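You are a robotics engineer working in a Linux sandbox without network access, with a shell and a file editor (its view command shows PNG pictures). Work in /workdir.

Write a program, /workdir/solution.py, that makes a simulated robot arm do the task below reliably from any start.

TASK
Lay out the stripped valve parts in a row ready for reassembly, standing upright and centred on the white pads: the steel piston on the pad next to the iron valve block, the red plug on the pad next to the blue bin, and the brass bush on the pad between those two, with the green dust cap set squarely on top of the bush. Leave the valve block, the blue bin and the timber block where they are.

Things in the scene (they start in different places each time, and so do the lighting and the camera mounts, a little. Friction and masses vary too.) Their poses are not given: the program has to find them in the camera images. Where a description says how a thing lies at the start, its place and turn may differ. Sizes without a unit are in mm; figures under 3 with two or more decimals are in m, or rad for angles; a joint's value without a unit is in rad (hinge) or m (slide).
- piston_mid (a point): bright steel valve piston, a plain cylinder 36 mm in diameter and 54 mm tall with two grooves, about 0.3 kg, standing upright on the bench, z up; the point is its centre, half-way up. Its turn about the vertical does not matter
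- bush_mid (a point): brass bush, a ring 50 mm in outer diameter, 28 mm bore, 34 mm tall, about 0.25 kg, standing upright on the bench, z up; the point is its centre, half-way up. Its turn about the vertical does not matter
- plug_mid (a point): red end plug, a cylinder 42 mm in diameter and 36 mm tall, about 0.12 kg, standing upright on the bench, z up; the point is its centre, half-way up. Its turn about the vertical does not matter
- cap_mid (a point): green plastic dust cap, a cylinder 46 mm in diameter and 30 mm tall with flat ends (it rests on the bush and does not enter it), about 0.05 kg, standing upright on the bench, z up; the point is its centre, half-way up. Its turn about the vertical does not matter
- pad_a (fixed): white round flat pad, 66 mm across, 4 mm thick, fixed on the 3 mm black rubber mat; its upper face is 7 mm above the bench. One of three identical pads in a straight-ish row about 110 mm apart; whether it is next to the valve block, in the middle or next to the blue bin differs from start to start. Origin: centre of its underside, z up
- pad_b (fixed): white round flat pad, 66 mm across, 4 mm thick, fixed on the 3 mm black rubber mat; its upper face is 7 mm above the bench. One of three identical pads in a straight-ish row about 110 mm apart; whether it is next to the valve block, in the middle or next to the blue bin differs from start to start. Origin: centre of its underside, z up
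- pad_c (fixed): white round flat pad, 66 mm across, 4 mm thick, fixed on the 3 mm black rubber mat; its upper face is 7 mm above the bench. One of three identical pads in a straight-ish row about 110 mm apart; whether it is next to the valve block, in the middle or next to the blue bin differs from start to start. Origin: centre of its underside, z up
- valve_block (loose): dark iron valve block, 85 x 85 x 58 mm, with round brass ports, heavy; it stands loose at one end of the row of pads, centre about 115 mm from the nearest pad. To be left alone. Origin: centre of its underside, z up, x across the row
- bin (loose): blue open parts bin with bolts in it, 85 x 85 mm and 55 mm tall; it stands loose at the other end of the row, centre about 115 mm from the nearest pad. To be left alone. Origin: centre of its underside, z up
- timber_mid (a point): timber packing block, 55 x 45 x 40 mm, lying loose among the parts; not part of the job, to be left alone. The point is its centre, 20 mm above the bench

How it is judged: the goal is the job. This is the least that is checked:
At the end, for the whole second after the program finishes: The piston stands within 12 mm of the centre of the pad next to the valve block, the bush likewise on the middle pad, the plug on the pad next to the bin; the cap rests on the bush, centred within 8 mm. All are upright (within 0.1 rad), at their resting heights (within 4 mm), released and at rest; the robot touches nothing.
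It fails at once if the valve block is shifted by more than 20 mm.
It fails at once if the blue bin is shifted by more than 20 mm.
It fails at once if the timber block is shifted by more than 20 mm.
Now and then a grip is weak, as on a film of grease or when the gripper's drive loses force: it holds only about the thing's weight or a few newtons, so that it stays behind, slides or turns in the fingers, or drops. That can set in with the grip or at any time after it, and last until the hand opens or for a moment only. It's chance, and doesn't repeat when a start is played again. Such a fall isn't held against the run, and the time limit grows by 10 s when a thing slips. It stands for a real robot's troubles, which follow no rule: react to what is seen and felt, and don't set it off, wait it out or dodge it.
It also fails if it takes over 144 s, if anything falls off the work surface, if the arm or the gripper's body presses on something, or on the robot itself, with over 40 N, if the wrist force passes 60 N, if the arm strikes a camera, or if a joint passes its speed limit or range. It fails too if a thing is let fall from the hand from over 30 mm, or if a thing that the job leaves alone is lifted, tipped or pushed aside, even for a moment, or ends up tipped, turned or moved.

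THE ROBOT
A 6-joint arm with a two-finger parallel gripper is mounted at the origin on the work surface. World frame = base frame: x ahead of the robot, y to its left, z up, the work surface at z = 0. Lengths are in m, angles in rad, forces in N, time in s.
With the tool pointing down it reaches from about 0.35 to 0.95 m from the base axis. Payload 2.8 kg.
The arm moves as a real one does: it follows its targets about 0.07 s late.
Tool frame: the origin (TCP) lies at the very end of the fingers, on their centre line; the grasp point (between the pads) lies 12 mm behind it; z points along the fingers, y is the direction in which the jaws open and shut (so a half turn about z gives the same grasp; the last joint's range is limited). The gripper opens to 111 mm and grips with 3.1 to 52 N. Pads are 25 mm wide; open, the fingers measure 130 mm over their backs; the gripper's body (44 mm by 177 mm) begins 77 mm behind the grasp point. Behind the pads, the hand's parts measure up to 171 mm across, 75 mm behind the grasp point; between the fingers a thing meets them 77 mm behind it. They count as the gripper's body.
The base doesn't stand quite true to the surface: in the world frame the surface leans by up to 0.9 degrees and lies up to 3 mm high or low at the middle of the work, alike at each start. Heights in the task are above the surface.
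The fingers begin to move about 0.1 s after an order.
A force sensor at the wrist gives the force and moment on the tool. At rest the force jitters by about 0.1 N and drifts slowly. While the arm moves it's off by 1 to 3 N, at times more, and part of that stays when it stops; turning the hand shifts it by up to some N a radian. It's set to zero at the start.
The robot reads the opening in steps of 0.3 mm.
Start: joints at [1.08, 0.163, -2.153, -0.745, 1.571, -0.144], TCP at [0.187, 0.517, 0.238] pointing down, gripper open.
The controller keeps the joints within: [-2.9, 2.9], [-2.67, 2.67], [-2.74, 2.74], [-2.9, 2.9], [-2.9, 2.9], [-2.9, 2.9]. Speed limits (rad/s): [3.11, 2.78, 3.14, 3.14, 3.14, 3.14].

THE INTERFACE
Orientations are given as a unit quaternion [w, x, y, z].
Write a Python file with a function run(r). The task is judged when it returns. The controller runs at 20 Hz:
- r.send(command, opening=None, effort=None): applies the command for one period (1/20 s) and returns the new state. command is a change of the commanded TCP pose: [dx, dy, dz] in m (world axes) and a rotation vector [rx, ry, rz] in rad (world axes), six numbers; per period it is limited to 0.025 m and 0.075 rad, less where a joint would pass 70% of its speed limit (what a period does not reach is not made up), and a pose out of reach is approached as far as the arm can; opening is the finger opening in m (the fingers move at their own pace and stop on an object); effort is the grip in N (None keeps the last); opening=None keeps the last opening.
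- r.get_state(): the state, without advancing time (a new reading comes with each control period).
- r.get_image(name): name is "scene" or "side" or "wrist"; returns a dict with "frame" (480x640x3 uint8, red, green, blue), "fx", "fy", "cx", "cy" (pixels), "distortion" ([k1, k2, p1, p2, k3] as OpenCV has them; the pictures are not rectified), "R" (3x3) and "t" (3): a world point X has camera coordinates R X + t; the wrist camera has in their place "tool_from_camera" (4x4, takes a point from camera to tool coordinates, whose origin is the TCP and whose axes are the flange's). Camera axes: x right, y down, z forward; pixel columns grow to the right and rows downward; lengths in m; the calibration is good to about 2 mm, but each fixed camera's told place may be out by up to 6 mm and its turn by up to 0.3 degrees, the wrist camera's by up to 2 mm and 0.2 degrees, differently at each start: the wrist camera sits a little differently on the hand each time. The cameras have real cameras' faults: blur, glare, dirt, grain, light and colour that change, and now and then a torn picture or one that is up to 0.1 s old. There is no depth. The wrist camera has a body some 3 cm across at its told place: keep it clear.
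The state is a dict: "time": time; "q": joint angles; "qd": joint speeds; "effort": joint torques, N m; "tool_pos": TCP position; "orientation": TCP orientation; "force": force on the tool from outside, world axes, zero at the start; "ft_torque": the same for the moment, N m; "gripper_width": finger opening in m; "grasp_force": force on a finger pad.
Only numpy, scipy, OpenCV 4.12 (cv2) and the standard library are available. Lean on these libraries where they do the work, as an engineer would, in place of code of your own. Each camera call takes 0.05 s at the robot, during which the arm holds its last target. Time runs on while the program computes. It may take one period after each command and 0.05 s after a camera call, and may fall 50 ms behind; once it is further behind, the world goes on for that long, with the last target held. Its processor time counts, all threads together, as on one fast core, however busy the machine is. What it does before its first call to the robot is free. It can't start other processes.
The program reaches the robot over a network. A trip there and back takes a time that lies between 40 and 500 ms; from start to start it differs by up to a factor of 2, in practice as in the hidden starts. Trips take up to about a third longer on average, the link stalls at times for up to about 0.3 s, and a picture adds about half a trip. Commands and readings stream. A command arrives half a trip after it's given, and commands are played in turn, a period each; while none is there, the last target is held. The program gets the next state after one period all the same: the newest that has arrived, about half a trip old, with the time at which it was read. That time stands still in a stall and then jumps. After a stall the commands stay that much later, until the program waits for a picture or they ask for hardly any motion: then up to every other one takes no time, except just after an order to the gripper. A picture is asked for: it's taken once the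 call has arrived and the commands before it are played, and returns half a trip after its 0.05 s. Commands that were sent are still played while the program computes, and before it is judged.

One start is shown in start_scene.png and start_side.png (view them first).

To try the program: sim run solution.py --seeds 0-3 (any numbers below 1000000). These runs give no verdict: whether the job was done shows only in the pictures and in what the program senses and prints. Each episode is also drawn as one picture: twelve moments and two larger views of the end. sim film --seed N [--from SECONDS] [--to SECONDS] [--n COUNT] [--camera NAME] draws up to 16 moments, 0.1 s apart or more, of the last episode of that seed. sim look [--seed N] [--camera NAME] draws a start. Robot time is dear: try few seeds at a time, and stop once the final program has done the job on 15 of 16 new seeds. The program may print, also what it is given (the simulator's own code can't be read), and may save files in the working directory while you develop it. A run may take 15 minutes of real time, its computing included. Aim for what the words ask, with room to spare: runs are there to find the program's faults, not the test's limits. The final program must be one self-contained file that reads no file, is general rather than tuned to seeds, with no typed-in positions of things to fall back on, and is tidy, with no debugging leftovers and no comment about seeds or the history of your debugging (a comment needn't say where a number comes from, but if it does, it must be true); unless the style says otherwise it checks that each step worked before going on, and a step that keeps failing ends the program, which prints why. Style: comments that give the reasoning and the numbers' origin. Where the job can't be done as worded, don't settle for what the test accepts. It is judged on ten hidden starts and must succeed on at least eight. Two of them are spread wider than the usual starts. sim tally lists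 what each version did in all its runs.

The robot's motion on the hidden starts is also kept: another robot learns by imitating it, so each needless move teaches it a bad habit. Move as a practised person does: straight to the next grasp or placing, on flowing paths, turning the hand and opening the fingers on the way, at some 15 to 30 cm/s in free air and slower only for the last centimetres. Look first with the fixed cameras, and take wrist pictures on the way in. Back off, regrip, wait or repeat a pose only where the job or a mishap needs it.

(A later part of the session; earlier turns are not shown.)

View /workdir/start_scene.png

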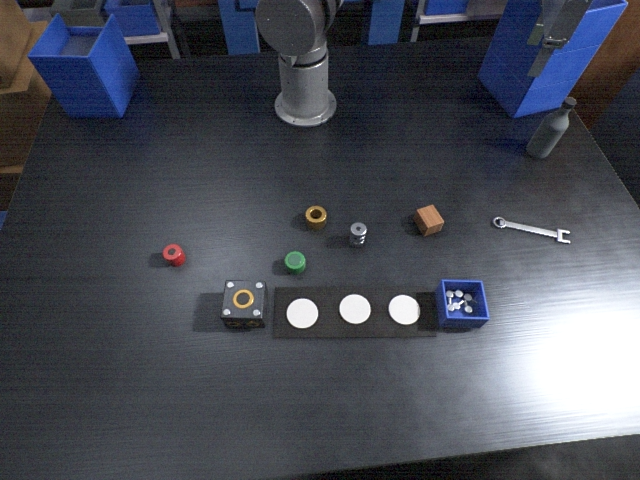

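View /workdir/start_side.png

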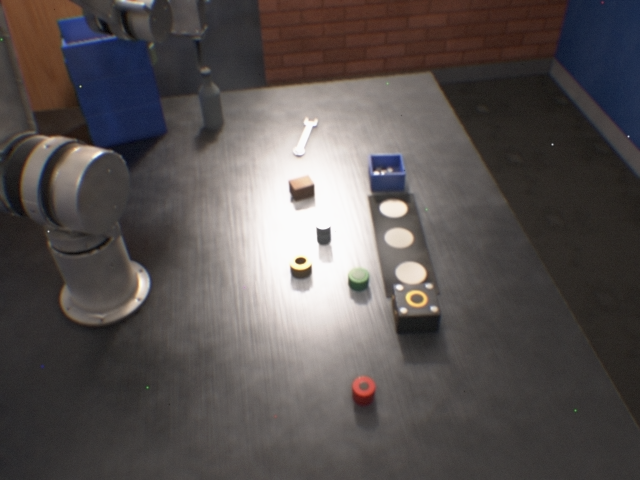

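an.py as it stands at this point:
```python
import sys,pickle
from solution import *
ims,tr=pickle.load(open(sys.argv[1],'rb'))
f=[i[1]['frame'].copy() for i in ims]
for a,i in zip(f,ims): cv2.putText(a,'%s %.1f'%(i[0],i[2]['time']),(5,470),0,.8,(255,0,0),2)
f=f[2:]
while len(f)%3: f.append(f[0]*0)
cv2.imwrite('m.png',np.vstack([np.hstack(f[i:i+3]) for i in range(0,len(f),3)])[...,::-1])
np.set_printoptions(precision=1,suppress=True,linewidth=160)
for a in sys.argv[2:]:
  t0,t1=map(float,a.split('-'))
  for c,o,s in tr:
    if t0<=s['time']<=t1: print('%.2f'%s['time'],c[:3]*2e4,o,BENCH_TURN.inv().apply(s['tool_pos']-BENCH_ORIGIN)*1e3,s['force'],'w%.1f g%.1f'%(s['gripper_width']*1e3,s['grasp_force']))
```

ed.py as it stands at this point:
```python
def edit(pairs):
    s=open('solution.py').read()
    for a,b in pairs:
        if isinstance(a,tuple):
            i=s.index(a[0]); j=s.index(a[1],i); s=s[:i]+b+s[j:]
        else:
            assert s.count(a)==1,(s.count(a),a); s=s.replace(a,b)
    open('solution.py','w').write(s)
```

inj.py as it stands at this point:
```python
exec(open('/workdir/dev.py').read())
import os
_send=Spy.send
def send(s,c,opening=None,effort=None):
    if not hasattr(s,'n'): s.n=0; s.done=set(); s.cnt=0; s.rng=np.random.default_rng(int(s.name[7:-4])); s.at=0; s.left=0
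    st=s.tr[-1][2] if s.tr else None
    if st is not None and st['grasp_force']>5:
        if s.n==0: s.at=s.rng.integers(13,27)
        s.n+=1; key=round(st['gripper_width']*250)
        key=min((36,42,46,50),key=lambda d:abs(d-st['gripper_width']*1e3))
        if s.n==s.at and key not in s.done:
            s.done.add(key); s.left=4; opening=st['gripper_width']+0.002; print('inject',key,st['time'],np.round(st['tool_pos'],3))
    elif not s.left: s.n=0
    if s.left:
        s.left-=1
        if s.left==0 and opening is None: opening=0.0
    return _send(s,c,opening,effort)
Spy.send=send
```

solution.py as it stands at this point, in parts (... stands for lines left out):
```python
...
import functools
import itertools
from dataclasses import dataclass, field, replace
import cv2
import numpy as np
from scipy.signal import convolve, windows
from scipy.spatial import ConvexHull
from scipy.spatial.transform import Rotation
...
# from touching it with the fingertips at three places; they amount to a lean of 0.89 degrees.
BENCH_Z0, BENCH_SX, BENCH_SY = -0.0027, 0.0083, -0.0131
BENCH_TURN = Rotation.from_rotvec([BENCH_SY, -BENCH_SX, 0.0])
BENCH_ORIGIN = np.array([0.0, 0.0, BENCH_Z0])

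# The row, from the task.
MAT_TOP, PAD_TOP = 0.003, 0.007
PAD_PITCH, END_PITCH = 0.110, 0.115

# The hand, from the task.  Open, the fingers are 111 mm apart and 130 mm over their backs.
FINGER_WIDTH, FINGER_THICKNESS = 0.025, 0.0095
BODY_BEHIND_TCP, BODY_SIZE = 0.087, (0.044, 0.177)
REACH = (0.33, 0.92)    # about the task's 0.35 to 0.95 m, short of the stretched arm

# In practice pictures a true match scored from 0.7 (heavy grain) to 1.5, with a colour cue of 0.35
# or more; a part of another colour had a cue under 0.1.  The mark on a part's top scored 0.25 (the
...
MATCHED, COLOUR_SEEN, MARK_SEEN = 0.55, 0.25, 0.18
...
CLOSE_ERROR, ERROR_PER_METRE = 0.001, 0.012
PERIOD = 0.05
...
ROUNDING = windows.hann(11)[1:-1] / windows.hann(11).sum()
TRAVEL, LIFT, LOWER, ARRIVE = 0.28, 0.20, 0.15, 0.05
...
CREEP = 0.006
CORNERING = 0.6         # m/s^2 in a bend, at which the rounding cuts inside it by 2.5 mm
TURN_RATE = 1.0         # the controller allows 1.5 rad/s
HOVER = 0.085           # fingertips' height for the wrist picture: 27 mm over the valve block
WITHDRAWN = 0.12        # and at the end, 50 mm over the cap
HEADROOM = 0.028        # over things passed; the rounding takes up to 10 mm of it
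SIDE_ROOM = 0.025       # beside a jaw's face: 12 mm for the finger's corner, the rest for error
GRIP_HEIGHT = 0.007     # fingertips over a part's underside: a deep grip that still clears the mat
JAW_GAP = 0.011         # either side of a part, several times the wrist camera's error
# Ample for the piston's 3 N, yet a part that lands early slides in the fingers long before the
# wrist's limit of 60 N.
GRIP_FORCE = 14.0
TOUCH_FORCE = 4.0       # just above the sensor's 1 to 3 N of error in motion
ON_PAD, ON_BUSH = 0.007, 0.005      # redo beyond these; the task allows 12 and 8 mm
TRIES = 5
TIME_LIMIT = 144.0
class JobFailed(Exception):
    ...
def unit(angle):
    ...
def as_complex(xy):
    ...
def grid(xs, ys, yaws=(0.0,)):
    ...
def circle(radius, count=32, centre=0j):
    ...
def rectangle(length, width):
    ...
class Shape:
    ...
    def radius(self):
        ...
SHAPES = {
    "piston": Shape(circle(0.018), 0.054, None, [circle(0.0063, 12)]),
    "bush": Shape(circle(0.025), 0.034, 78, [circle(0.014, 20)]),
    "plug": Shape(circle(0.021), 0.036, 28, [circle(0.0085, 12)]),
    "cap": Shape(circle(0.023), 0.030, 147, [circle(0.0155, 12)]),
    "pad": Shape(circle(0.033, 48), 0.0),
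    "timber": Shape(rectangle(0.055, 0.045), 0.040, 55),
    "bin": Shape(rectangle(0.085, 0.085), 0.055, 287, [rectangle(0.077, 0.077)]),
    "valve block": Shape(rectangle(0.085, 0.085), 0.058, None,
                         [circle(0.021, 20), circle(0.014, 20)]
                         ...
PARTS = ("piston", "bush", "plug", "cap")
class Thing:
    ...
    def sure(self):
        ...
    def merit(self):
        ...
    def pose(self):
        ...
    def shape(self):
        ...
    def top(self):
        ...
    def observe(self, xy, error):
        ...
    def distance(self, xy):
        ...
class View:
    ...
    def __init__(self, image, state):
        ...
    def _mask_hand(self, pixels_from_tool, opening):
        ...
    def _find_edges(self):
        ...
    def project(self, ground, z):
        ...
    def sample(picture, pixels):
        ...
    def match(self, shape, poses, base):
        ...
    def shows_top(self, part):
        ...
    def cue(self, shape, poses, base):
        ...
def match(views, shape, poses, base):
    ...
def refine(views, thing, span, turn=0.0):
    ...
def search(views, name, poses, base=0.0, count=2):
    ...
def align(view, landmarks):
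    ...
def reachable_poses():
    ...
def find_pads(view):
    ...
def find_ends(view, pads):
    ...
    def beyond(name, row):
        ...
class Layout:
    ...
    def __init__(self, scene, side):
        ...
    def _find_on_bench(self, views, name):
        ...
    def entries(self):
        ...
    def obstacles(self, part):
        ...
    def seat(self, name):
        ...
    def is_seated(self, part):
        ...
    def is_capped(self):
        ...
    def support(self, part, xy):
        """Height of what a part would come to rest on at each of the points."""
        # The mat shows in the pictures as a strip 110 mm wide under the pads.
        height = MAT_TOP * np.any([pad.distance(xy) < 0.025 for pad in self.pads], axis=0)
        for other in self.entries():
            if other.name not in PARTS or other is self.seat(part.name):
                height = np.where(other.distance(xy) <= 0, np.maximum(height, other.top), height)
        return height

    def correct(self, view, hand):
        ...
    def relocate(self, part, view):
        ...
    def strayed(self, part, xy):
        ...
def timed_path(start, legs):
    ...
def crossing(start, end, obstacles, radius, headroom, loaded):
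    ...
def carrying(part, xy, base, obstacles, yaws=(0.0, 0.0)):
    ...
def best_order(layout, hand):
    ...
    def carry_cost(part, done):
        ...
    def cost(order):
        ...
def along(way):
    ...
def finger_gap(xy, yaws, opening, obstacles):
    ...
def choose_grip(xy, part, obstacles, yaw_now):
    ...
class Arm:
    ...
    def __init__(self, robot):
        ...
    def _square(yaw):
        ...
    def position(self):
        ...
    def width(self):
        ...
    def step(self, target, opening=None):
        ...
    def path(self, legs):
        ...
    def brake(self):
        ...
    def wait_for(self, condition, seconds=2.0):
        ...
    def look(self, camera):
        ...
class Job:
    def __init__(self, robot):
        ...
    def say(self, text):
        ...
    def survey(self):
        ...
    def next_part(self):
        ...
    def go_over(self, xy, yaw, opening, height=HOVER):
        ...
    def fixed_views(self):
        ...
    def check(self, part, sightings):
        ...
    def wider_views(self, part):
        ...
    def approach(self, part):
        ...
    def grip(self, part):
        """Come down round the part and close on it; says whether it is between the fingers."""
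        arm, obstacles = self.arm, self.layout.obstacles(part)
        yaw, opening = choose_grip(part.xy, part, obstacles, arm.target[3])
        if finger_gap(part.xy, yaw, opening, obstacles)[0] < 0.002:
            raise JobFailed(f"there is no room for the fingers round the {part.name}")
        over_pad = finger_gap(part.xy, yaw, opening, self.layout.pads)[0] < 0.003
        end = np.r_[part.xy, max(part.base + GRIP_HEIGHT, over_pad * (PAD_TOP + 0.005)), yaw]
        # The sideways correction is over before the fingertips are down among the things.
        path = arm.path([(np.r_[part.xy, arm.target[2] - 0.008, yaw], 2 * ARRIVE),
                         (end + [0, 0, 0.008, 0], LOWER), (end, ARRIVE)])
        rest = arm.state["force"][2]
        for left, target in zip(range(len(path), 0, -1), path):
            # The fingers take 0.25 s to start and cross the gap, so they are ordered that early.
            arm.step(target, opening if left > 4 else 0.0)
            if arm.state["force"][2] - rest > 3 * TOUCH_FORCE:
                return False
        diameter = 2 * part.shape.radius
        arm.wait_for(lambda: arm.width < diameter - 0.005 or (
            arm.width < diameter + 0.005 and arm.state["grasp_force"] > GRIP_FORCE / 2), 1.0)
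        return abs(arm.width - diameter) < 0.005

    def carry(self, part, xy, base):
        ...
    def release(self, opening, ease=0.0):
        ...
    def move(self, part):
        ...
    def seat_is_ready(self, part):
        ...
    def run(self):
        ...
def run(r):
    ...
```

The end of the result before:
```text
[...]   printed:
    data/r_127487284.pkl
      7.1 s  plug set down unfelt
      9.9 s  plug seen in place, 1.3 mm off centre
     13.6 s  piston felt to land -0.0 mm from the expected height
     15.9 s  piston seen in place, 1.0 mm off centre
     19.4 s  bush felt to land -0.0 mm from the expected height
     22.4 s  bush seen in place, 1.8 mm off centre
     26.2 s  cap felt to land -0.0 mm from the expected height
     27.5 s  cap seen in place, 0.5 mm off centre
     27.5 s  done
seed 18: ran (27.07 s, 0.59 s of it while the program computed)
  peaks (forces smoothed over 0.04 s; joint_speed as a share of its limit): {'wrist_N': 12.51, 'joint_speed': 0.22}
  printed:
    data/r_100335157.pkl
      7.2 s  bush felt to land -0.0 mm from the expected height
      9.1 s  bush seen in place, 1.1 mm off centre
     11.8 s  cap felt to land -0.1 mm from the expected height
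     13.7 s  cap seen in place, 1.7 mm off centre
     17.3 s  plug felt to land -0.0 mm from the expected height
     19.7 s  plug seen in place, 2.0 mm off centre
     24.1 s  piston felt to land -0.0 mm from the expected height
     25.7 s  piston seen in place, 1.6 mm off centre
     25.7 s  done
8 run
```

```bash
cd /workdir; python3 an.py data/r_127487284.pkl 4.3-7.4 | cut -c1-120; python3 an.py data/r_102013524.pkl 4.2-6.0| cut -c1-120; ls -t pics | head -8
```

View /workdir/m.png

```text
4.32 [0. 0. 0.] None [386.7 196.7   8. ] [0.6 0.2 0. ] w58.9 g0.0
4.37 [0. 0. 0.] None [387.2 196.8   8.1] [0.6 0.1 0.2] w53.5 g0.0
4.41 [0. 0. 0.] None [387.5 196.7   8.2] [ 0.6 -0.1  0.3] w48.7 g0.0
4.47 [0. 0. 0.] None [387.9 196.6   8.2] [ 0.2  0.5 -0.3] w41.8 g8.6
4.50 [-0.   0.1  3.8] None [388.  196.5   8.2] [ 0.3 -0.1 -1.1] w41.8 g14.0
4.56 [-0.1  0.2 17.6] None [388.2 196.4   8.3] [ 0.4 -0.2 -1.1] w41.8 g14.0
4.62 [-0.4  0.6 43.8] None [388.4 196.5   8.3] [ 0.4 -0.1 -0.9] w41.8 g14.0
4.67 [-0.7  1.  80. ] None [388.5 196.5   8.3] [ 0.3 -0.2 -1.1] w41.8 g14.0
4.71 [  2.2   0.9 117.6] None [388.5 196.5   8.3] [ 0.4 -0.1 -1. ] w41.8 g14.0
4.77 [ 15.4  -1.4 143.5] None [388.6 196.5   8.6] [ 0.5 -0.1 -1.4] w41.8 g14.0
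4.82 [ 44.5  -7.2 147.6] None [388.6 196.5   9.5] [ 0.3 -0.4 -1.8] w41.8 g14.0
4.87 [ 88.8 -16.3 127.9] None [388.8 196.5  12. ] [ 0.9 -0.2 -2.4] w41.8 g14.0
4.92 [141.9 -27.4  91.6] None [389.7 196.7  17.4] [ 1.6  0.9 -1.9] w41.8 g14.0
4.96 [193.9 -38.2  52.3] None [390.8 196.8  23.4] [ 0.7  0.7 -1.9] w41.8 g14.0
5.02 [235.6 -46.9  20.8] None [393.5 196.2  33. ] [ 1.2  0.5 -1.1] w41.8 g14.0
5.06 [261.5 -52.3   1.3] None [396.2 195.2  39.5] [-0.4 -0.5 -0.6] w41.8 g14.0
5.12 [272.3 -54.6  -6.9] None [405.  193.8  47.3] [-1.  -0.3 -0.2] w41.8 g14.0
5.16 [274.4 -55.   -8.5] None [414.2 192.5  51.2] [-1.2 -0.9  0.3] w41.8 g14.0
5.21 [274.4 -55.   -8.5] None [426.8 190.4  53.4] [-0.1 -0.3  0.4] w41.8 g14.0
5.26 [274.4 -55.   -8.5] None [439.9 187.7  53.4] [ 0.1  0.1 -1.8] w41.8 g14.0
5.32 [274.4 -55.   -8.5] None [456.  184.3  53.2] [ 0.7  0.9 -1.2] w41.8 g14.0
5.35 [274.4 -55.   -8.5] None [465.4 182.3  53.1] [ 0.3  0.  -0.1] w41.8 g14.0
5.40 [274.4 -55.   -8.5] None [479.3 179.4  52.7] [0.4 0.8 0. ] w41.8 g14.0
5.47 [274.4 -55.   -8.5] None [497.5 175.6  51.8] [ 0.8  0.3 -0.1] w41.8 g14.0
5.51 [274.4 -55.   -8.5] None [508.9 173.2  51.2] [ 1.3  0.8 -0.8] w41.8 g14.0
5.54 [273.6 -54.9  -8.9] None [518.  171.3  50.7] [ 0.9  0.  -0.8] w41.8 g14.0
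5.62 [266.2 -53.4 -12.7] None [538.5 167.1  49.8] [ 0.9 -0.4 -0.9] w41.8 g14.0
5.67 [244.6 -49.2 -23.8] None [552.2 164.3  49.3] [-0.9  0.  -1.7] w41.8 g14.0
5.72 [206.6 -41.8 -41.3] None [565.9 161.5  48.8] [ 0.1  0.7 -1.9] w41.8 g14.0
5.77 [156.3 -32.  -60.1] None [579.5 158.8  48.2] [ 0.4  1.  -2.1] w41.8 g14.0
5.81 [102.4 -21.4 -74.6] None [590.6 156.6  47.7] [ 0.  -0.  -1.4] w41.8 g14.0
5.86 [ 55.  -11.9 -80.4] None [602.9 154.   46.7] [ 1.1 -0.1 -1.2] w41.8 g14.0
5.91 [ 21.8  -5.2 -75.8] None [613.5 151.9  44.9] [ 1.9 -0.5 -0.4] w41.8 g14.0
5.92 [  4.9  -1.7 -62.4] None [616.5 151.2  44. ] [ 1.6 -0.9 -0.1] w41.8 g14.0
5.92 [  0.4  -0.6 -45.1] None [616.5 151.2  44. ] [ 1.6 -0.9 -0.1] w41.8 g14.0
5.92 [  0.3  -0.4 -30.2] None [616.5 151.2  44. ] [ 1.6 -0.9 -0.1] w41.8 g14.0
6.12 [  0.2  -0.3 -20. ] None [627.2 148.   25.7] [ 0.3 -0.2 -1.5] w41.8 g14.0
6.16 [  0.1  -0.2 -13. ] None [625.9 147.9  22.9] [ 0.3 -0.4 -2.9] w41.8 g14.0
6.21 [ 0.1 -0.1 -8.5] None [625.7 147.9  22.1] [ 0.7 -0.2 -0.7] w41.8 g14.0
6.25 [ 0.1 -0.1 -6.5] None [625.7 147.9  21.7] [ 0.3 -0.3 -1. ] w41.8 g14.0
6.32 [ 0.  -0.1 -6. ] None [626.9 148.   20.8] [ 0.8  0.  -0.5] w41.8 g14.0
6.36 [ 0.  -0.1 -6. ] None [627.3 148.1  19.5] [ 1.1 -0.1 -0.8] w41.8 g14.0
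6.42 [ 0.  -0.1 -6. ] None [627.  148.1  17.2] [ 0.6 -0.6 -1. ] w41.8 g14.0
6.44 [ 0.  -0.1 -6. ] None [626.8 148.1  16.4] [ 0.6 -0.4 -1. ] w41.8 g14.0
6.52 [ 0.  -0.1 -6. ] None [626.7 148.2  15.1] [ 0.  -1.   1.1] w41.8 g14.0
6.55 [ 0.  -0.1 -6. ] None [626.9 148.3  15.1] [ 0.  -0.2  0.7] w41.8 g14.0
6.62 [ 0.  -0.1 -6. ] None [627.2 148.4  15.1] [ 0.4 -0.  -0.5] w41.8 g14.0
6.67 [ 0.  -0.1 -6. ] None [627.4 148.4  15.1] [ 0.1 -0.3  0. ] w41.8 g14.0
6.72 [ 0.  -0.1 -5.9] None [627.6 148.5  15.1] [-0.3 -0.1  1.2] w41.8 g14.0
6.77 [ 0.  -0.1 -5.6] None [627.7 148.5  14.9] [-0.1 -0.1  1.4] w41.8 g14.0
6.81 [ 0.  -0.1 -4.8] None [627.8 148.6  14.7] [0.1 0.1 1.5] w41.8 g14.0
6.87 [ 0.  -0.1 -3.8] None [627.8 148.6  14.2] [ 0.4 -0.   1.3] w41.8 g14.0
6.92 [ 0.  -0.  -2.7] None [627.8 148.6  13.8] [ 0.9 -0.6  1.3] w41.8 g14.0
6.96 [ 0.  -0.  -1.5] None [627.7 148.5  13.5] [ 1.1 -0.8  1.3] w41.8 g14.0
7.02 [ 0.  -0.  -0.7] None [627.6 148.5  13. ] [ 0.8 -0.6  1.1] w41.8 g14.0
7.07 [ 0.  -0.  -0.2] None [627.6 148.5  12.6] [ 0.6 -0.7  1.4] w41.8 g14.0
7.12 [ 0. -0. -0.] None [627.5 148.5  12.3] [ 0.8 -0.8  1.3] w41.8 g14.0
7.17 [0. 0. 0.] 0.064 [627.5 148.5  12.1] [ 0.8 -0.8  1.5] w41.8 g14.0
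7.21 [0. 0. 0.] None [627.5 148.5  11.9] [ 0.6 -0.9  1.5] w41.8 g14.0
7.25 [0. 0. 0.] None [627.4 148.5  11.8] [ 0.7 -0.8  1.5] w41.8 g14.0
7.31 [0. 0. 0.] None [627.4 148.5  11.8] [ 0.9 -0.7  1.4] w41.8 g14.0
7.37 [0. 0. 0.] None [627.4 148.6  11.7] [ 0.6 -0.2  0.2] w42.1 g0.0
4.22 [0. 0. 0.] None [401.1 269.7   8. ] [-0.8  0.1  0. ] w37.7 g0.0
4.28 [0. 0. 0.] None [401.3 269.7   8. ] [-0.5 -0.7 -2.6] w35.7 g14.0
4.33 [-0.   0.1  3.8] None [401.3 269.7   8. ] [-0.8  0.2 -3.8] w35.7 g14.0
4.38 [-0.1  0.2 17.6] None [401.4 269.8   8. ] [-1.   0.2 -3.8] w35.7 g14.0
4.42 [-0.4  0.6 43.8] None [401.5 269.8   8.1] [-1.   0.2 -3.7] w35.7 g14.0
4.47 [-0.7  1.  80. ] None [401.6 269.8   8.1] [-0.9  0.1 -3.8] w35.7 g14.0
4.53 [ -1.    1.6 120. ] None [401.6 269.9   8.2] [-0.8  0.  -1.5] w35.7 g14.0
4.58 [ -1.3   2.  156.2] None [401.9 270.    9.1] [-0.7 -0.2 -1.7] w35.7 g14.0
4.62 [  1.9  -0.3 179.2] None [401.8 269.9  11. ] [-1.6 -0.1 -2.6] w35.7 g14.0
4.67 [ 14.9 -10.4 181. ] None [402.7 270.2  15.9] [-1.  -0.3 -2.6] w35.7 g14.0
4.72 [ 41.1 -31.3 160.6] None [403.6 270.5  23.4] [-1.2  0.3 -1.9] w35.7 g14.0
4.78 [ 78.4 -62.  125.6] None [404.5 270.7  34.5] [-1.4  1.3 -1.2] w35.7 g14.0
4.83 [120.7 -98.   85.6] None [405.8 270.7  43.3] [-0.3  1.9 -0.5] w35.4 g14.0
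4.88 [ 159.5 -133.    47.8] None [408.6 269.8  53.8] [-1.8  3.3  0.4] w32.6 g0.0
4.93 [ 187.6 -161.3   19. ] None [412.4 266.2  63.4] [-1.1  0.5  0.6] w18.4 g0.0
4.98 [ 140.7 -121.    14.3] None [417.2 261.1  68.7] [-2.   0.6  0.1] w7.1 g0.0
5.03 [ 93.8 -80.6   9.5] None [423.5 255.7  71.4] [-1.2  0.6  0.3] w3.1 g0.0
5.08 [ 46.9 -40.3   4.8] None [432.3 248.2  72.5] [-0.5  1.1  0. ] w1.0 g0.0
5.12 [-0.   0.1  3.8] 0.058 [440.1 241.   72.6] [ 0.  -0.4  0.8] w0.5 g0.0
5.17 [-2.5  2.6 16. ] 0.058 [445.6 235.6  72.6] [ 0.  -0.5  0.8] w0.5 g0.0
5.22 [-12.6  12.9  35.2] 0.058 [448.4 232.5  72.4] [-0.2 -0.8  0.1] w0.5 g0.0
5.28 [-33.6  34.4  56.8] 0.058 [448.7 231.6  72. ] [-0.5 -0.1  0. ] w0.5 g0.0
5.33 [-64.5  66.   74.6] 0.058 [447.8 231.3  71.2] [-1.5  0.9  0.1] w3.8 g0.0
5.38 [-96.8  98.8  79.9] 0.058 [446.6 230.9  70.2] [-1.1 -0.2 -0.6] w8.9 g0.0
5.42 [-118.   120.4   67.2] 0.058 [445.2 231.5  70.8] [-0.8 -0.4 -1.2] w14.8 g0.0
5.48 [-120.2  122.4   40.8] 0.058 [443.2 235.2  75. ] [-0.2 -0.8 -1.1] w21.9 g0.0
5.53 [-102.4  104.2   10.8] 0.058 [440.3 239.6  79.5] [-0.4 -0.4 -0.5] w27.0 g0.0
5.58 [-71.4  72.6 -11.3] 0.058 [435.  246.2  85.2] [-0.6  0.   0.3] w33.1 g0.0
5.62 [-39.1  39.7 -20.9] 0.058 [429.4 253.3  90.3] [-1.4 -0.2  1.2] w39.3 g0.0
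5.67 [-15.3  15.5 -20.4] 0.058 [424.1 259.7  93.3] [-1.3  1.1  1. ] w45.4 g0.0
5.73 [ -3.2   3.2 -13.3] 0.058 [418.1 264.7  92.8] [-1.3  1.  -0.2] w52.5 g0.0
5.77 [ 0.  -0.1 -4.9] 0.058 [415.5 266.2  91.8] [-2.   0.5  0.5] w55.3 g0.0
5.83 [ 0.  -0.  -0.6] 0.058 [413.1 267.5  89.6] [-1.1  0.5 -0.1] w57.4 g0.0
5.87 [-0.  0.  0.] 0.058 [412.9 267.5  88.6] [-1.   0.3 -0.1] w57.6 g0.0
film_41_18.png
film_41_17.png
film_41_16.png
film_41_15.png
film_41_14.png
film_41_13.png
film_41_12.png
film_41_11.png
```

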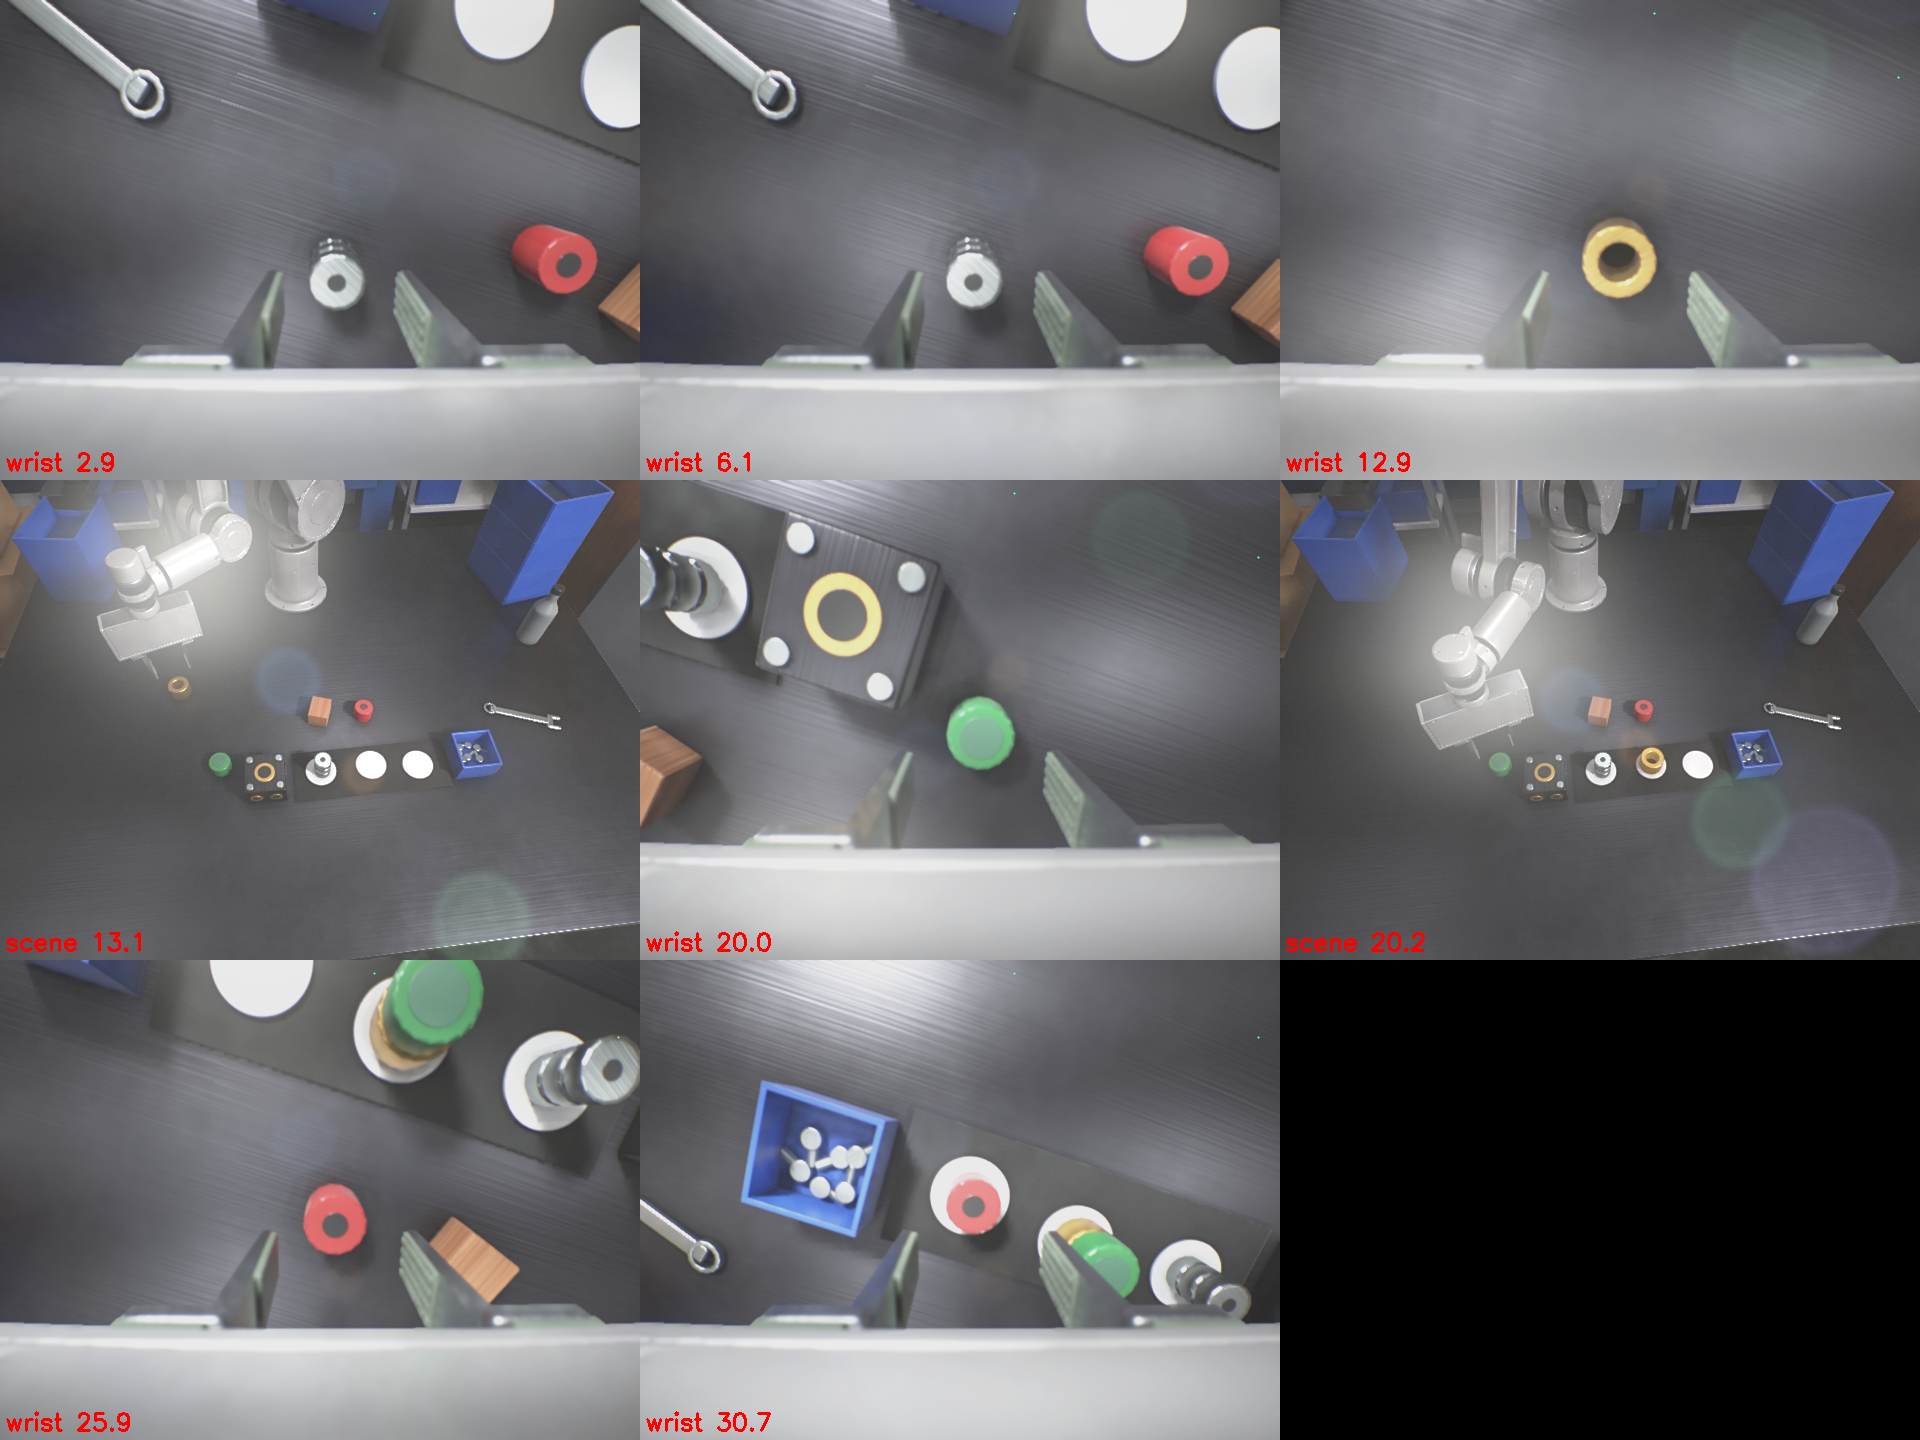

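```bash
cd /workdir; python3 - <<'E'
from ed import edit
edit([("GRIP_HEIGHT = 0.007     # fingertips over a part's underside: a deep grip that still clears the mat","GRIP_HEIGHT = 0.008     # fingertips over a part's underside: deep, with room for overshoot"),
('''        over_pad = finger_gap(part.xy, yaw, opening, self.layout.pads)[0] < 0.003
        end = np.r_[part.xy, max(part.base + GRIP_HEIGHT, over_pad * (PAD_TOP + 0.005)), yaw]
''','''        by_pad = finger_gap(part.xy, yaw, opening, self.layout.pads)[0] < MAT_BORDER
        end = np.r_[part.xy, max(part.base + GRIP_HEIGHT, by_pad * (PAD_TOP + 0.005)), yaw]
'''),
('''        # The mat shows in the pictures as a strip 110 mm wide under the pads.
        height = MAT_TOP * np.any([pad.distance(xy) < 0.025 for pad in self.pads], axis=0)''','''        height = MAT_TOP * np.any([pad.distance(xy) < MAT_BORDER for pad in self.pads], axis=0)'''),
("PAD_PITCH, END_PITCH = 0.110, 0.115\n","PAD_PITCH, END_PITCH = 0.110, 0.115\nMAT_BORDER = 0.025      # round the pads, as it shows in the pictures\n"),
])
import pickle,glob,os
from solution import *
for f in sorted(glob.glob('data/r_*'),key=os.path.getmtime):
    ims,tr=pickle.load(open(f,'rb'))
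    P=np.array([BENCH_TURN.inv().apply(t[2]['tool_pos']-BENCH_ORIGIN) for t in tr]); T=np.array([t[2]['time'] for t in tr])
    v=np.linalg.norm(np.diff(P,axis=0),axis=1)/np.maximum(np.diff(T),.03)
    print(f,'minz %.1f'%(P[:,2].min()*1e3),'stalls',int(((np.diff(T)==0)[1:]&(np.diff(T)>0)[:-1]).sum()),'len %.2f'%np.linalg.norm(np.diff(P,axis=0),axis=1).sum(),'still %.2f'%(v<.01).mean(),'q6 %.2f'%max(abs(t[2]['q'][5]) for t in tr))
E
sed -i "s/+0.002; print/+0.001; print/; s/integers(13,27)/integers(10,24)/" inj.py; sim run inj.py --seeds 19-21
```

```text
data/r_98994579.pkl minz 6.0 stalls 1 len 3.36 still 0.25 q6 0.73
data/r_108474528.pkl minz 5.9 stalls 2 len 3.45 still 0.24 q6 1.19
data/r_69807761.pkl minz 6.5 stalls 4 len 3.76 still 0.26 q6 1.02
data/r_68258020.pkl minz 6.9 stalls 2 len 3.67 still 0.29 q6 1.06
data/r_103091667.pkl minz 6.0 stalls 3 len 4.23 still 0.26 q6 0.78
data/r_98297424.pkl minz 6.5 stalls 7 len 4.75 still 0.24 q6 1.04
data/r_85761370.pkl minz 6.7 stalls 2 len 4.77 still 0.21 q6 1.06
data/r_82893856.pkl minz 7.0 stalls 2 len 1.33 still 0.19 q6 0.35
data/r_73169505.pkl minz 7.2 stalls 4 len 2.65 still 0.19 q6 0.65
data/r_100254004.pkl minz 5.8 stalls 2 len 3.60 still 0.23 q6 1.18
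data/r_114539312.pkl minz 5.6 stalls 2 len 2.80 still 0.26 q6 0.95
data/r_92140451.pkl minz 6.6 stalls 5 len 3.27 still 0.25 q6 1.15
data/r_108822422.pkl minz 5.8 stalls 1 len 3.29 still 0.22 q6 1.29
data/r_113495061.pkl minz 6.3 stalls 6 len 3.01 still 0.28 q6 1.08
data/r_89016127.pkl minz 5.7 stalls 3 len 3.20 still 0.28 q6 0.78
data/r_100335157.pkl minz 5.9 stalls 1 len 3.03 still 0.24 q6 0.86
data/r_127487284.pkl minz 5.9 stalls 3 len 3.24 still 0.26 q6 1.11
data/r_102013524.pkl minz 5.8 stalls 2 len 3.82 still 0.23 q6 1.24
seed 19: ran (39.5 s, 1.51 s of it while the program computed)
  peaks (forces smoothed over 0.04 s; joint_speed as a share of its limit): {'wrist_N': 15.05, 'joint_speed': 0.32}
  printed:
    data/r_94227463.pkl
    inject 50 4.7417 [0.338 0.341 0.049]
      5.3 s  bush slipped out of the fingers
     10.0 s  bush felt to land -0.0 mm from the expected height
     12.4 s  bush seen in place, 3.9 mm off centre
    inject 46 14.55 [ 0.493 -0.152  0.057]
     15.2 s  cap slipped out of the fingers
     17.2 s  bush seen in place, 4.0 mm off centre
     19.7 s  cap felt to land -0.9 mm from the expected height
     21.5 s  cap seen in place, 4.0 mm off centre
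    inject 42 23.4083 [0.449 0.102 0.055]
     24.0 s  plug slipped out of the fingers
     26.1 s  cap seen in place, 3.2 mm off centre
     29.3 s  plug felt to land -0.0 mm from the expected height
     31.6 s  plug seen in place, 1.1 mm off centre
    inject 36 33.575 [ 0.472 -0.303  0.082]
     34.2 s  piston slipped out of the fingers
    Stopped: the piston is nowhere to be seen standing upright.
seed 20: ran (34.18 s, 1.29 s of it while the program computed)
  peaks (forces smoothed over 0.04 s; joint_speed as a share of its limit): {'wrist_N': 29.82, 'joint_speed': 0.27}
  printed:
    data/r_74757857.pkl
    inject 50 6.4167 [ 0.543 -0.022  0.051]
      6.9 s  bush felt to land +5.7 mm from the expected height
      8.7 s  bush is not seen in place
     10.0 s  bush is found to be in place
    inject 42 13.6583 [0.58  0.115 0.048]
     14.1 s  plug felt to land +0.8 mm from the expected height
     15.9 s  plug seen in place, 1.4 mm off centre
    inject 46 17.7917 [0.49  0.203 0.037]
     18.4 s  cap slipped out of the fingers
     19.5 s  bush seen in place, 6.9 mm off centre
     19.5 s  plug seen in place, 1.7 mm off centre
     22.9 s  cap felt to land -1.0 mm from the expected height
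     25.4 s  cap seen in place, 2.3 mm off centre
    inject 36 27.4 [ 0.45  -0.191  0.054]
     28.0 s  piston slipped out of the fingers
    Stopped: the piston is nowhere to be seen standing upright.
seed 21: ran (11.97 s, 1.3 s of it while the program computed)
  peaks (forces smoothed over 0.04 s; joint_speed as a share of its limit): {'wrist_N': 5.35, 'joint_speed': 0.2}
  printed:
    data/r_88657305.pkl
    inject 36 5.175 [0.541 0.249 0.042]
      5.8 s  piston slipped out of the fingers
    Stopped: the piston is nowhere to be seen standing upright.
seed 19 drawn, picture: /workdir/pics/film_44_19.png
seed 20 drawn, picture: /workdir/pics/film_44_20.png
seed 21 drawn, picture: /workdir/pics/film_44_21.png
3 run
```

```bash
cd /workdir; sim film --seed 21 --from 5.3 --to 6.4 --n 12 --camera wrist; sim film --seed 20 --from 27.5 --to 28.6 --n 12 --camera wrist; python3 an.py data/r_88657305.pkl 5.2-6; cp m.png a.png; python3 an.py data/r_74757857.pkl 6.5-7.2 27.5-28.2; python3 -c "
import cv2,glob,os,numpy as np
f=sorted(glob.glob('pics/part_*'),key=os.path.getmtime)[-2:]
cv2.imwrite('b.png',np.vstack([cv2.imread(x) for x in f]))"
```

View /workdir/b.png

View /workdir/a.png

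```text
picture: /workdir/pics/part_4_21.png
picture: /workdir/pics/part_5_20.png
5.22 [   3.7 -212.2   41.7] 0.0367 [542.5 246.6  53.6] [-0.   0.5 -4. ] w35.7 g14.0
5.27 [  13.4 -249.9   13.6] None [543.2 243.6  61.2] [-0.3  1.6 -3.4] w35.7 g14.0
5.33 [  26.9 -269.7   -1.9] None [543.9 236.1  68.9] [ 0.5  1.3 -2.6] w35.7 g14.0
5.38 [  43.2 -274.1   -6.8] 0.0 [543.7 226.3  72. ] [ 0.6  1.7 -0.8] w35.7 g14.0
5.42 [  61.1 -270.9   -7.1] None [543.  216.1  72. ] [0.3 2.1 2.3] w36.2 g0.3
5.47 [  79.6 -265.9   -7.1] None [542.7 200.2  70.1] [0.3 2.6 0.5] w36.5 g0.3
5.53 [  98.4 -259.4   -7. ] None [544.3 186.   68.8] [-1.3  1.3  0.2] w36.7 g0.0
5.58 [ 117.1 -251.4   -6.9] None [547.  171.9  68. ] [-1.5  0.6 -0.2] w33.9 g0.0
5.62 [ 135.4 -242.1   -6.9] None [550.9 158.1  67.9] [ 0.4  0.4 -0.6] w29.1 g0.0
5.67 [ 101.5 -181.4    3.2] None [554.7 144.6  67.7] [0.6 0.3 0.8] w23.5 g0.0
5.72 [  67.6 -121.     2.1] None [558.9 131.6  67.7] [-0.1 -0.5 -0.3] w17.3 g0.0
5.78 [ 33.8 -60.5   1.1] None [565.7 119.3  68.7] [ 2.5 -1.7 -0.2] w11.2 g0.0
5.82 [-0.   0.1  3.8] None [571.1 110.3  68.9] [ 2.2 -2.1  0.4] w6.1 g0.0
5.88 [-0.1  0.2 17.6] None [576.2 101.   68.5] [ 1.2 -2.   0. ] w1.8 g0.0
5.92 [-1.9  4.2 41.6] None [578.3  96.6  67.6] [ 0.4 -2.   0. ] w0.5 g0.0
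5.97 [-8.2 18.8 69.2] None [578.5  95.5  66.9] [ 0.1 -1.4 -0.1] w0.5 g0.0
6.52 [ 74.   51.3 -73.2] None [564.8  -7.   46.4] [ 2.   0.4 -2.5] w49.2 g14.0
6.56 [ 37.7  25.4 -73.9] None [572.7  -1.5  45. ] [ 1.8 -0.9 -3.3] w49.2 g14.0
6.61 [ 13.9   8.6 -65.7] 0.0 [580.3   3.9  42.6] [ 2.4  0.6 -1.7] w49.2 g14.0
6.66 [  2.9   1.1 -51.4] None [585.5   7.8  39.3] [1.8 0.8 0.3] w49.7 g0.0
6.71 [  0.3  -0.5 -35.9] None [588.1  10.4  34.7] [1.3 0.6 0.7] w50.0 g0.0
6.76 [  0.2  -0.3 -23.6] None [587.9  12.   28.9] [ 1.2  0.2 -0.8] w50.2 g0.1
6.80 [  0.1  -0.2 -15.2] None [586.5  12.9  24. ] [ 1.4 -1.6  0.5] w49.2 g0.8
6.86 [ 0.1 -0.1 -9.7] None [587.6  13.2  21.5] [-6.4 -0.3 29.5] w49.0 g14.1
6.92 [-0.2  0.4 30. ] 0.07200000000000001 [588.2  13.4  20.2] [-5.4  0.7 29. ] w49.0 g14.0
6.97 [0. 0. 0.] None [588.5  13.4  19.6] [-6.3  1.  29.2] w49.0 g14.0
7.01 [0. 0. 0.] None [588.6  13.4  19.5] [-6.4  1.2 29.3] w49.0 g14.0
7.06 [0. 0. 0.] None [588.6  13.4  19.5] [-6.1  0.8 28.4] w49.0 g14.0
7.12 [0. 0. 0.] None [588.3  13.4  19.2] [ 1.5 -0.3 -0. ] w50.7 g0.0
7.16 [0. 0. 0.] None [588.2  13.4  19.1] [ 0.7  0.  -0.7] w54.6 g0.0
27.54 [117.9 200.  -15.1] None [ 456.7 -178.5   71.2] [ 0.3 -1.2 -1. ] w35.7 g14.0
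27.60 [137.  174.9 -14.5] 0.0 [ 460.8 -166.6   73. ] [ 0.3 -0.4 -1.5] w35.7 g14.0
27.63 [156.3 149.3 -13.6] None [ 463.1 -158.9   72.7] [ 0.3 -0.5  0.1] w36.2 g0.0
27.69 [176.6 124.7 -13.1] None [ 466.9 -144.7   71.3] [ 0.5 -0.1  0.8] w36.5 g0.0
27.74 [198.  100.9 -13. ] None [ 471.8 -133.8   70. ] [ 0.5 -0.1 -0.4] w36.7 g0.0
27.79 [219.1  77.3 -13.3] None [ 478.8 -124.9   69. ] [1.3 0.4 0.3] w35.2 g0.0
27.85 [232.3  54.4 -16.8] None [ 488.6 -116.5   68. ] [ 1.2  0.7 -0.6] w30.1 g0.0
27.88 [174.1  41.    0.9] None [ 494.9 -112.5   67.6] [ 1.3  0.2 -0.5] w26.3 g0.0
27.95 [116.1  27.3   0.6] None [ 508.7 -106.2   66.8] [ 0.6 -0.2 -0.5] w18.4 g0.0
28.00 [58.  13.7  0.3] None [ 520.1 -103.    66.3] [ 2.7 -0.   0.1] w12.2 g0.0
28.03 [-0.   0.1  3.8] None [ 527.2 -101.3   65.9] [ 2.8 -0.1  0.4] w8.2 g0.0
28.09 [-0.1  0.2 17.6] None [536.9 -99.   65.3] [ 3.4 -0.2  0.5] w2.6 g0.0
28.15 [-4.7 -1.3 41.5] None [542.2 -97.6  64.7] [ 2.9 -0.8  1. ] w0.8 g0.0
28.18 [-20.9  -8.   69.2] None [543.2 -96.9  64.3] [ 2.4 -0.8  0.4] w0.5 g0.0
```

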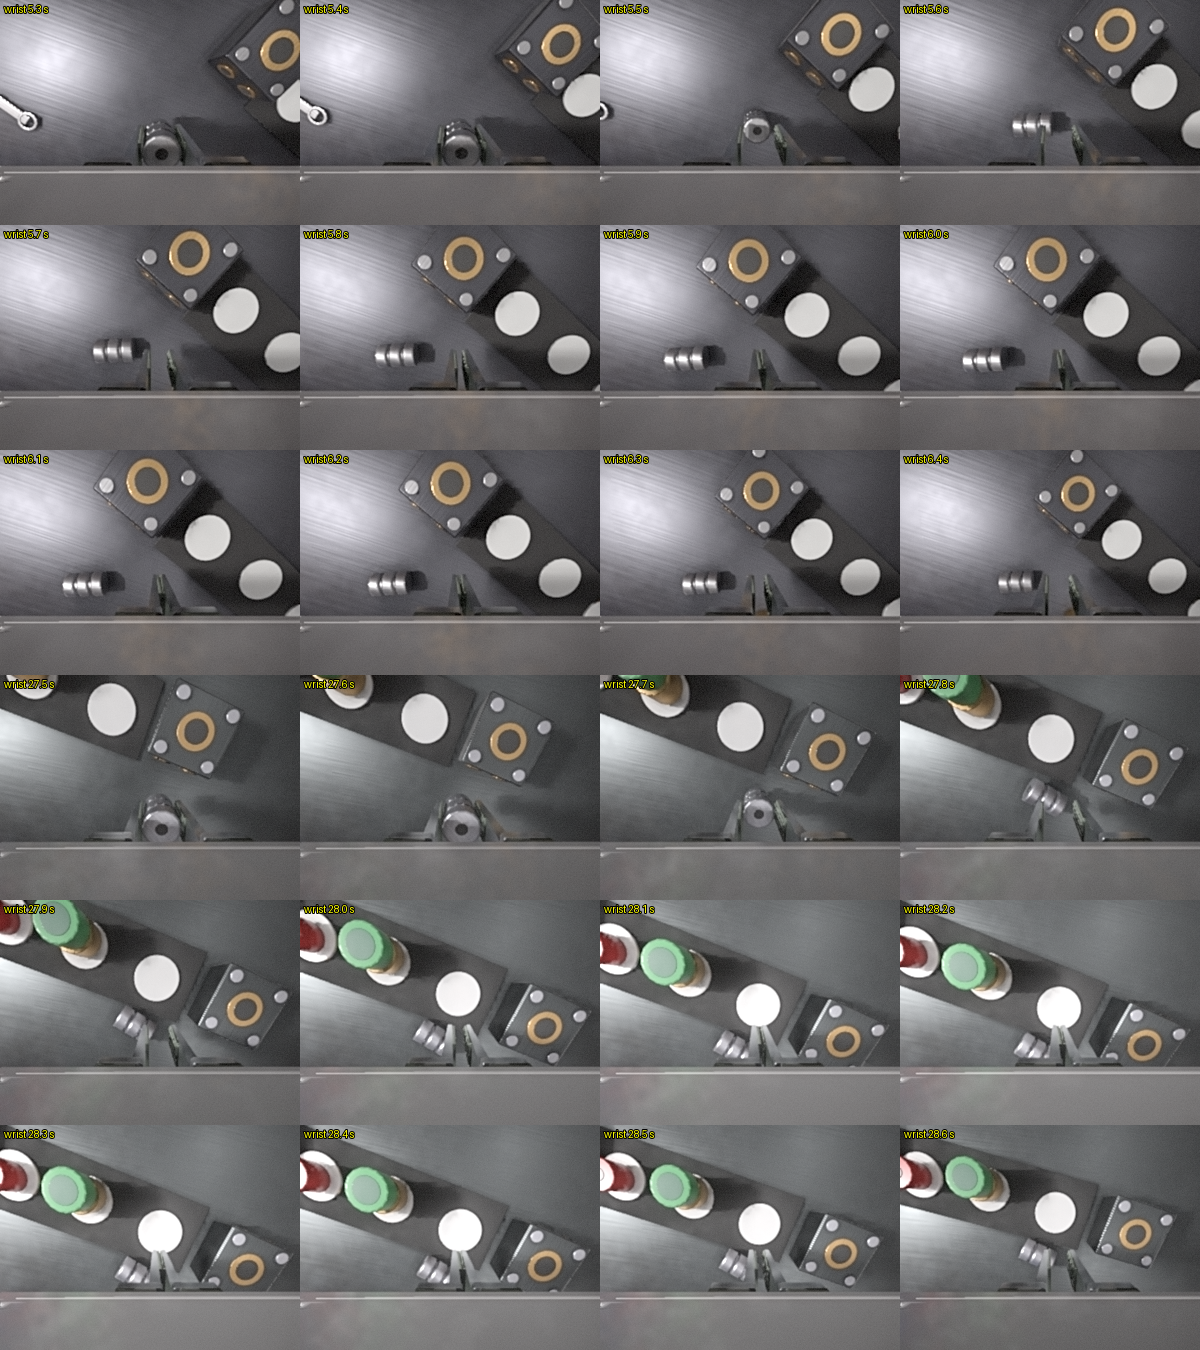

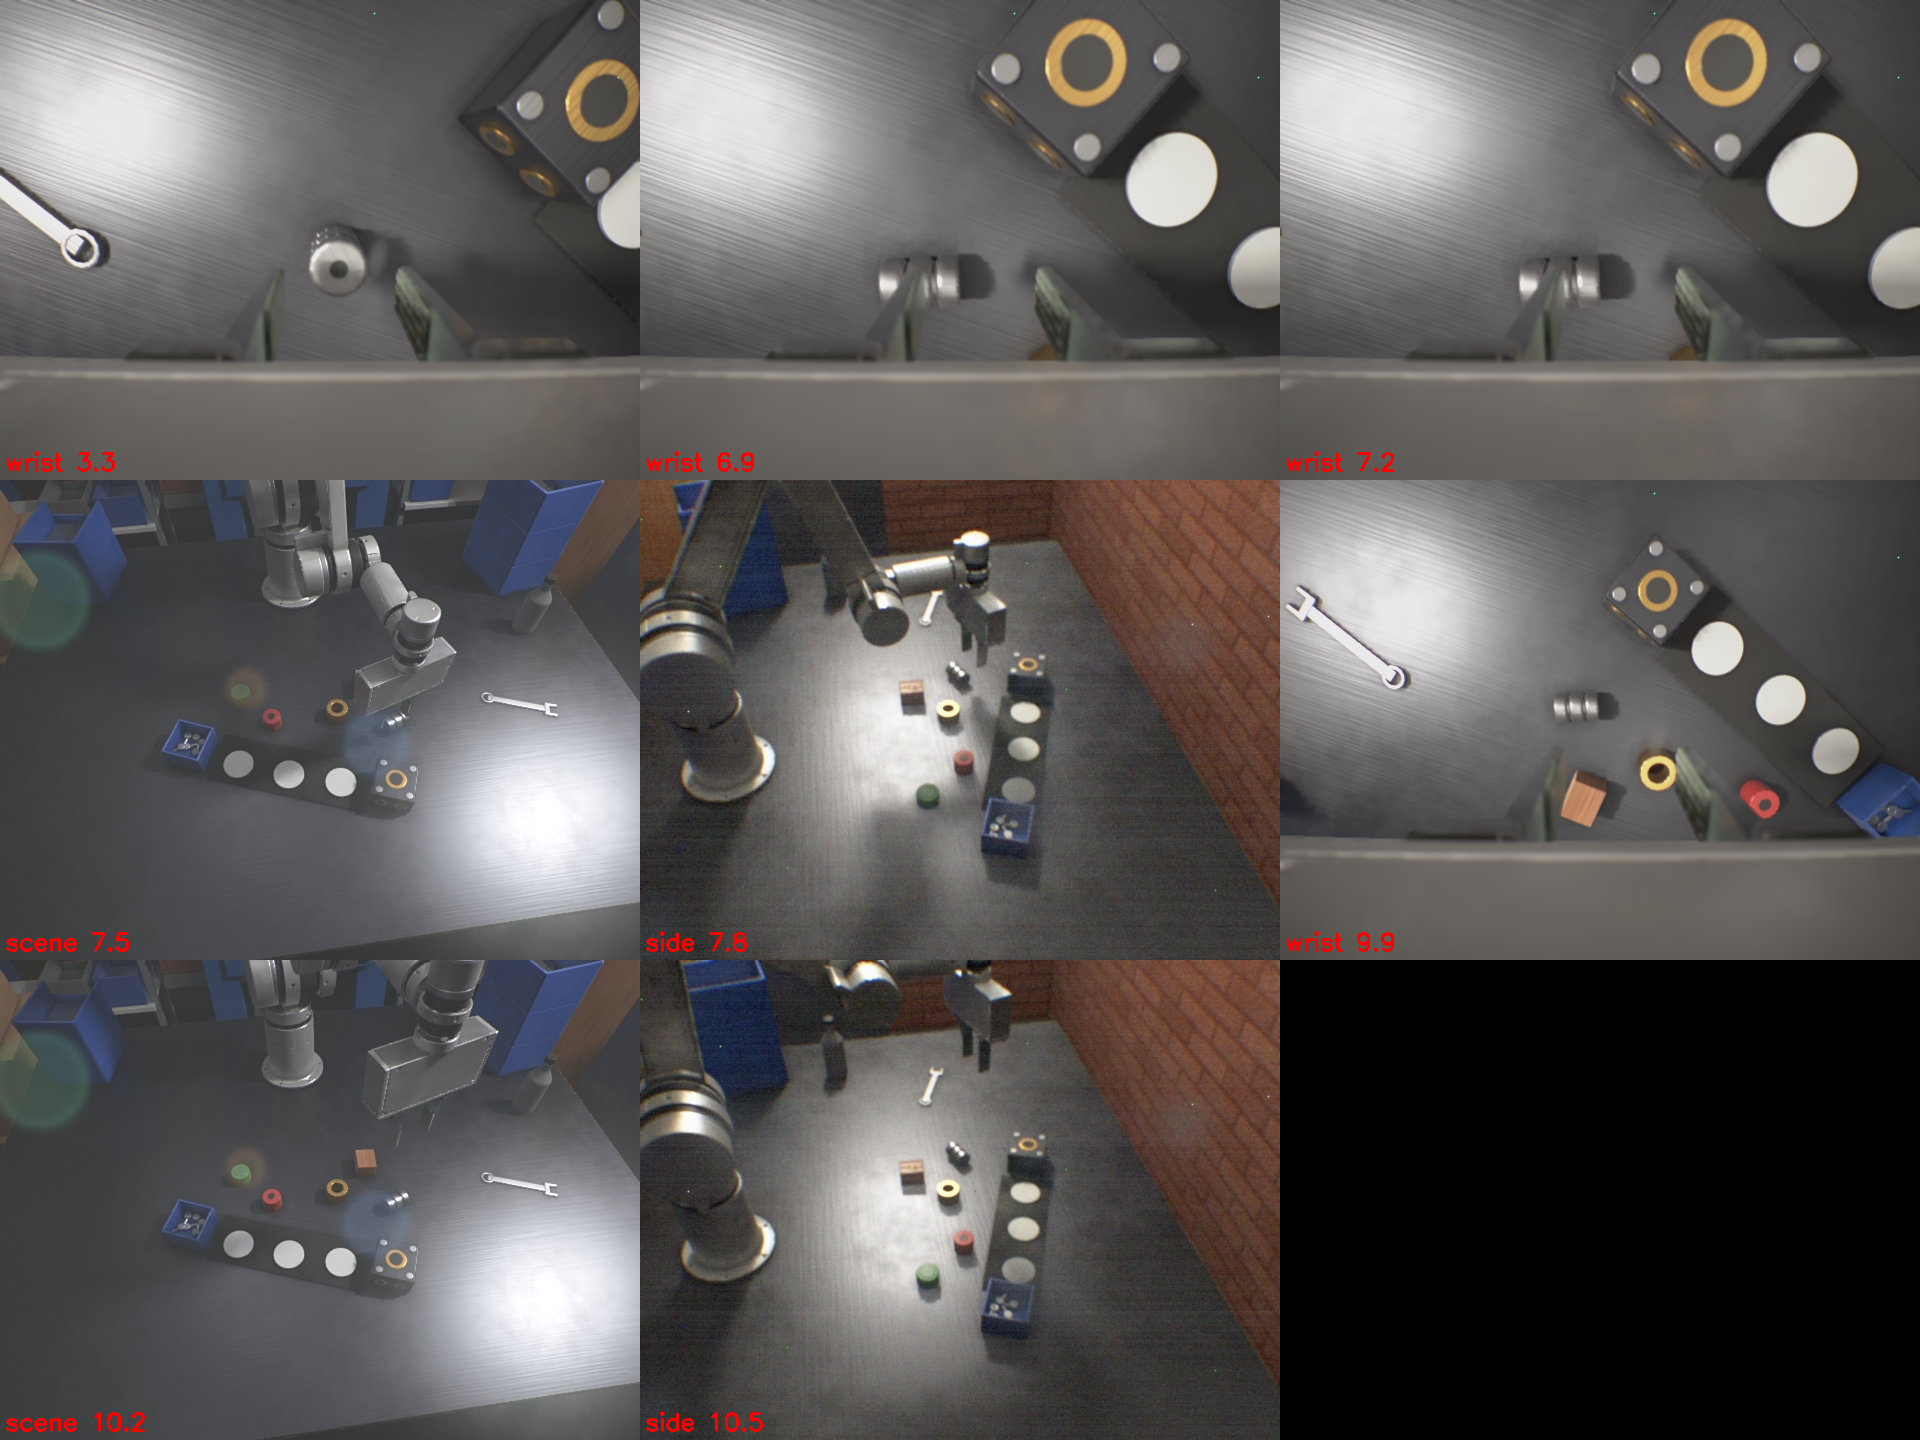

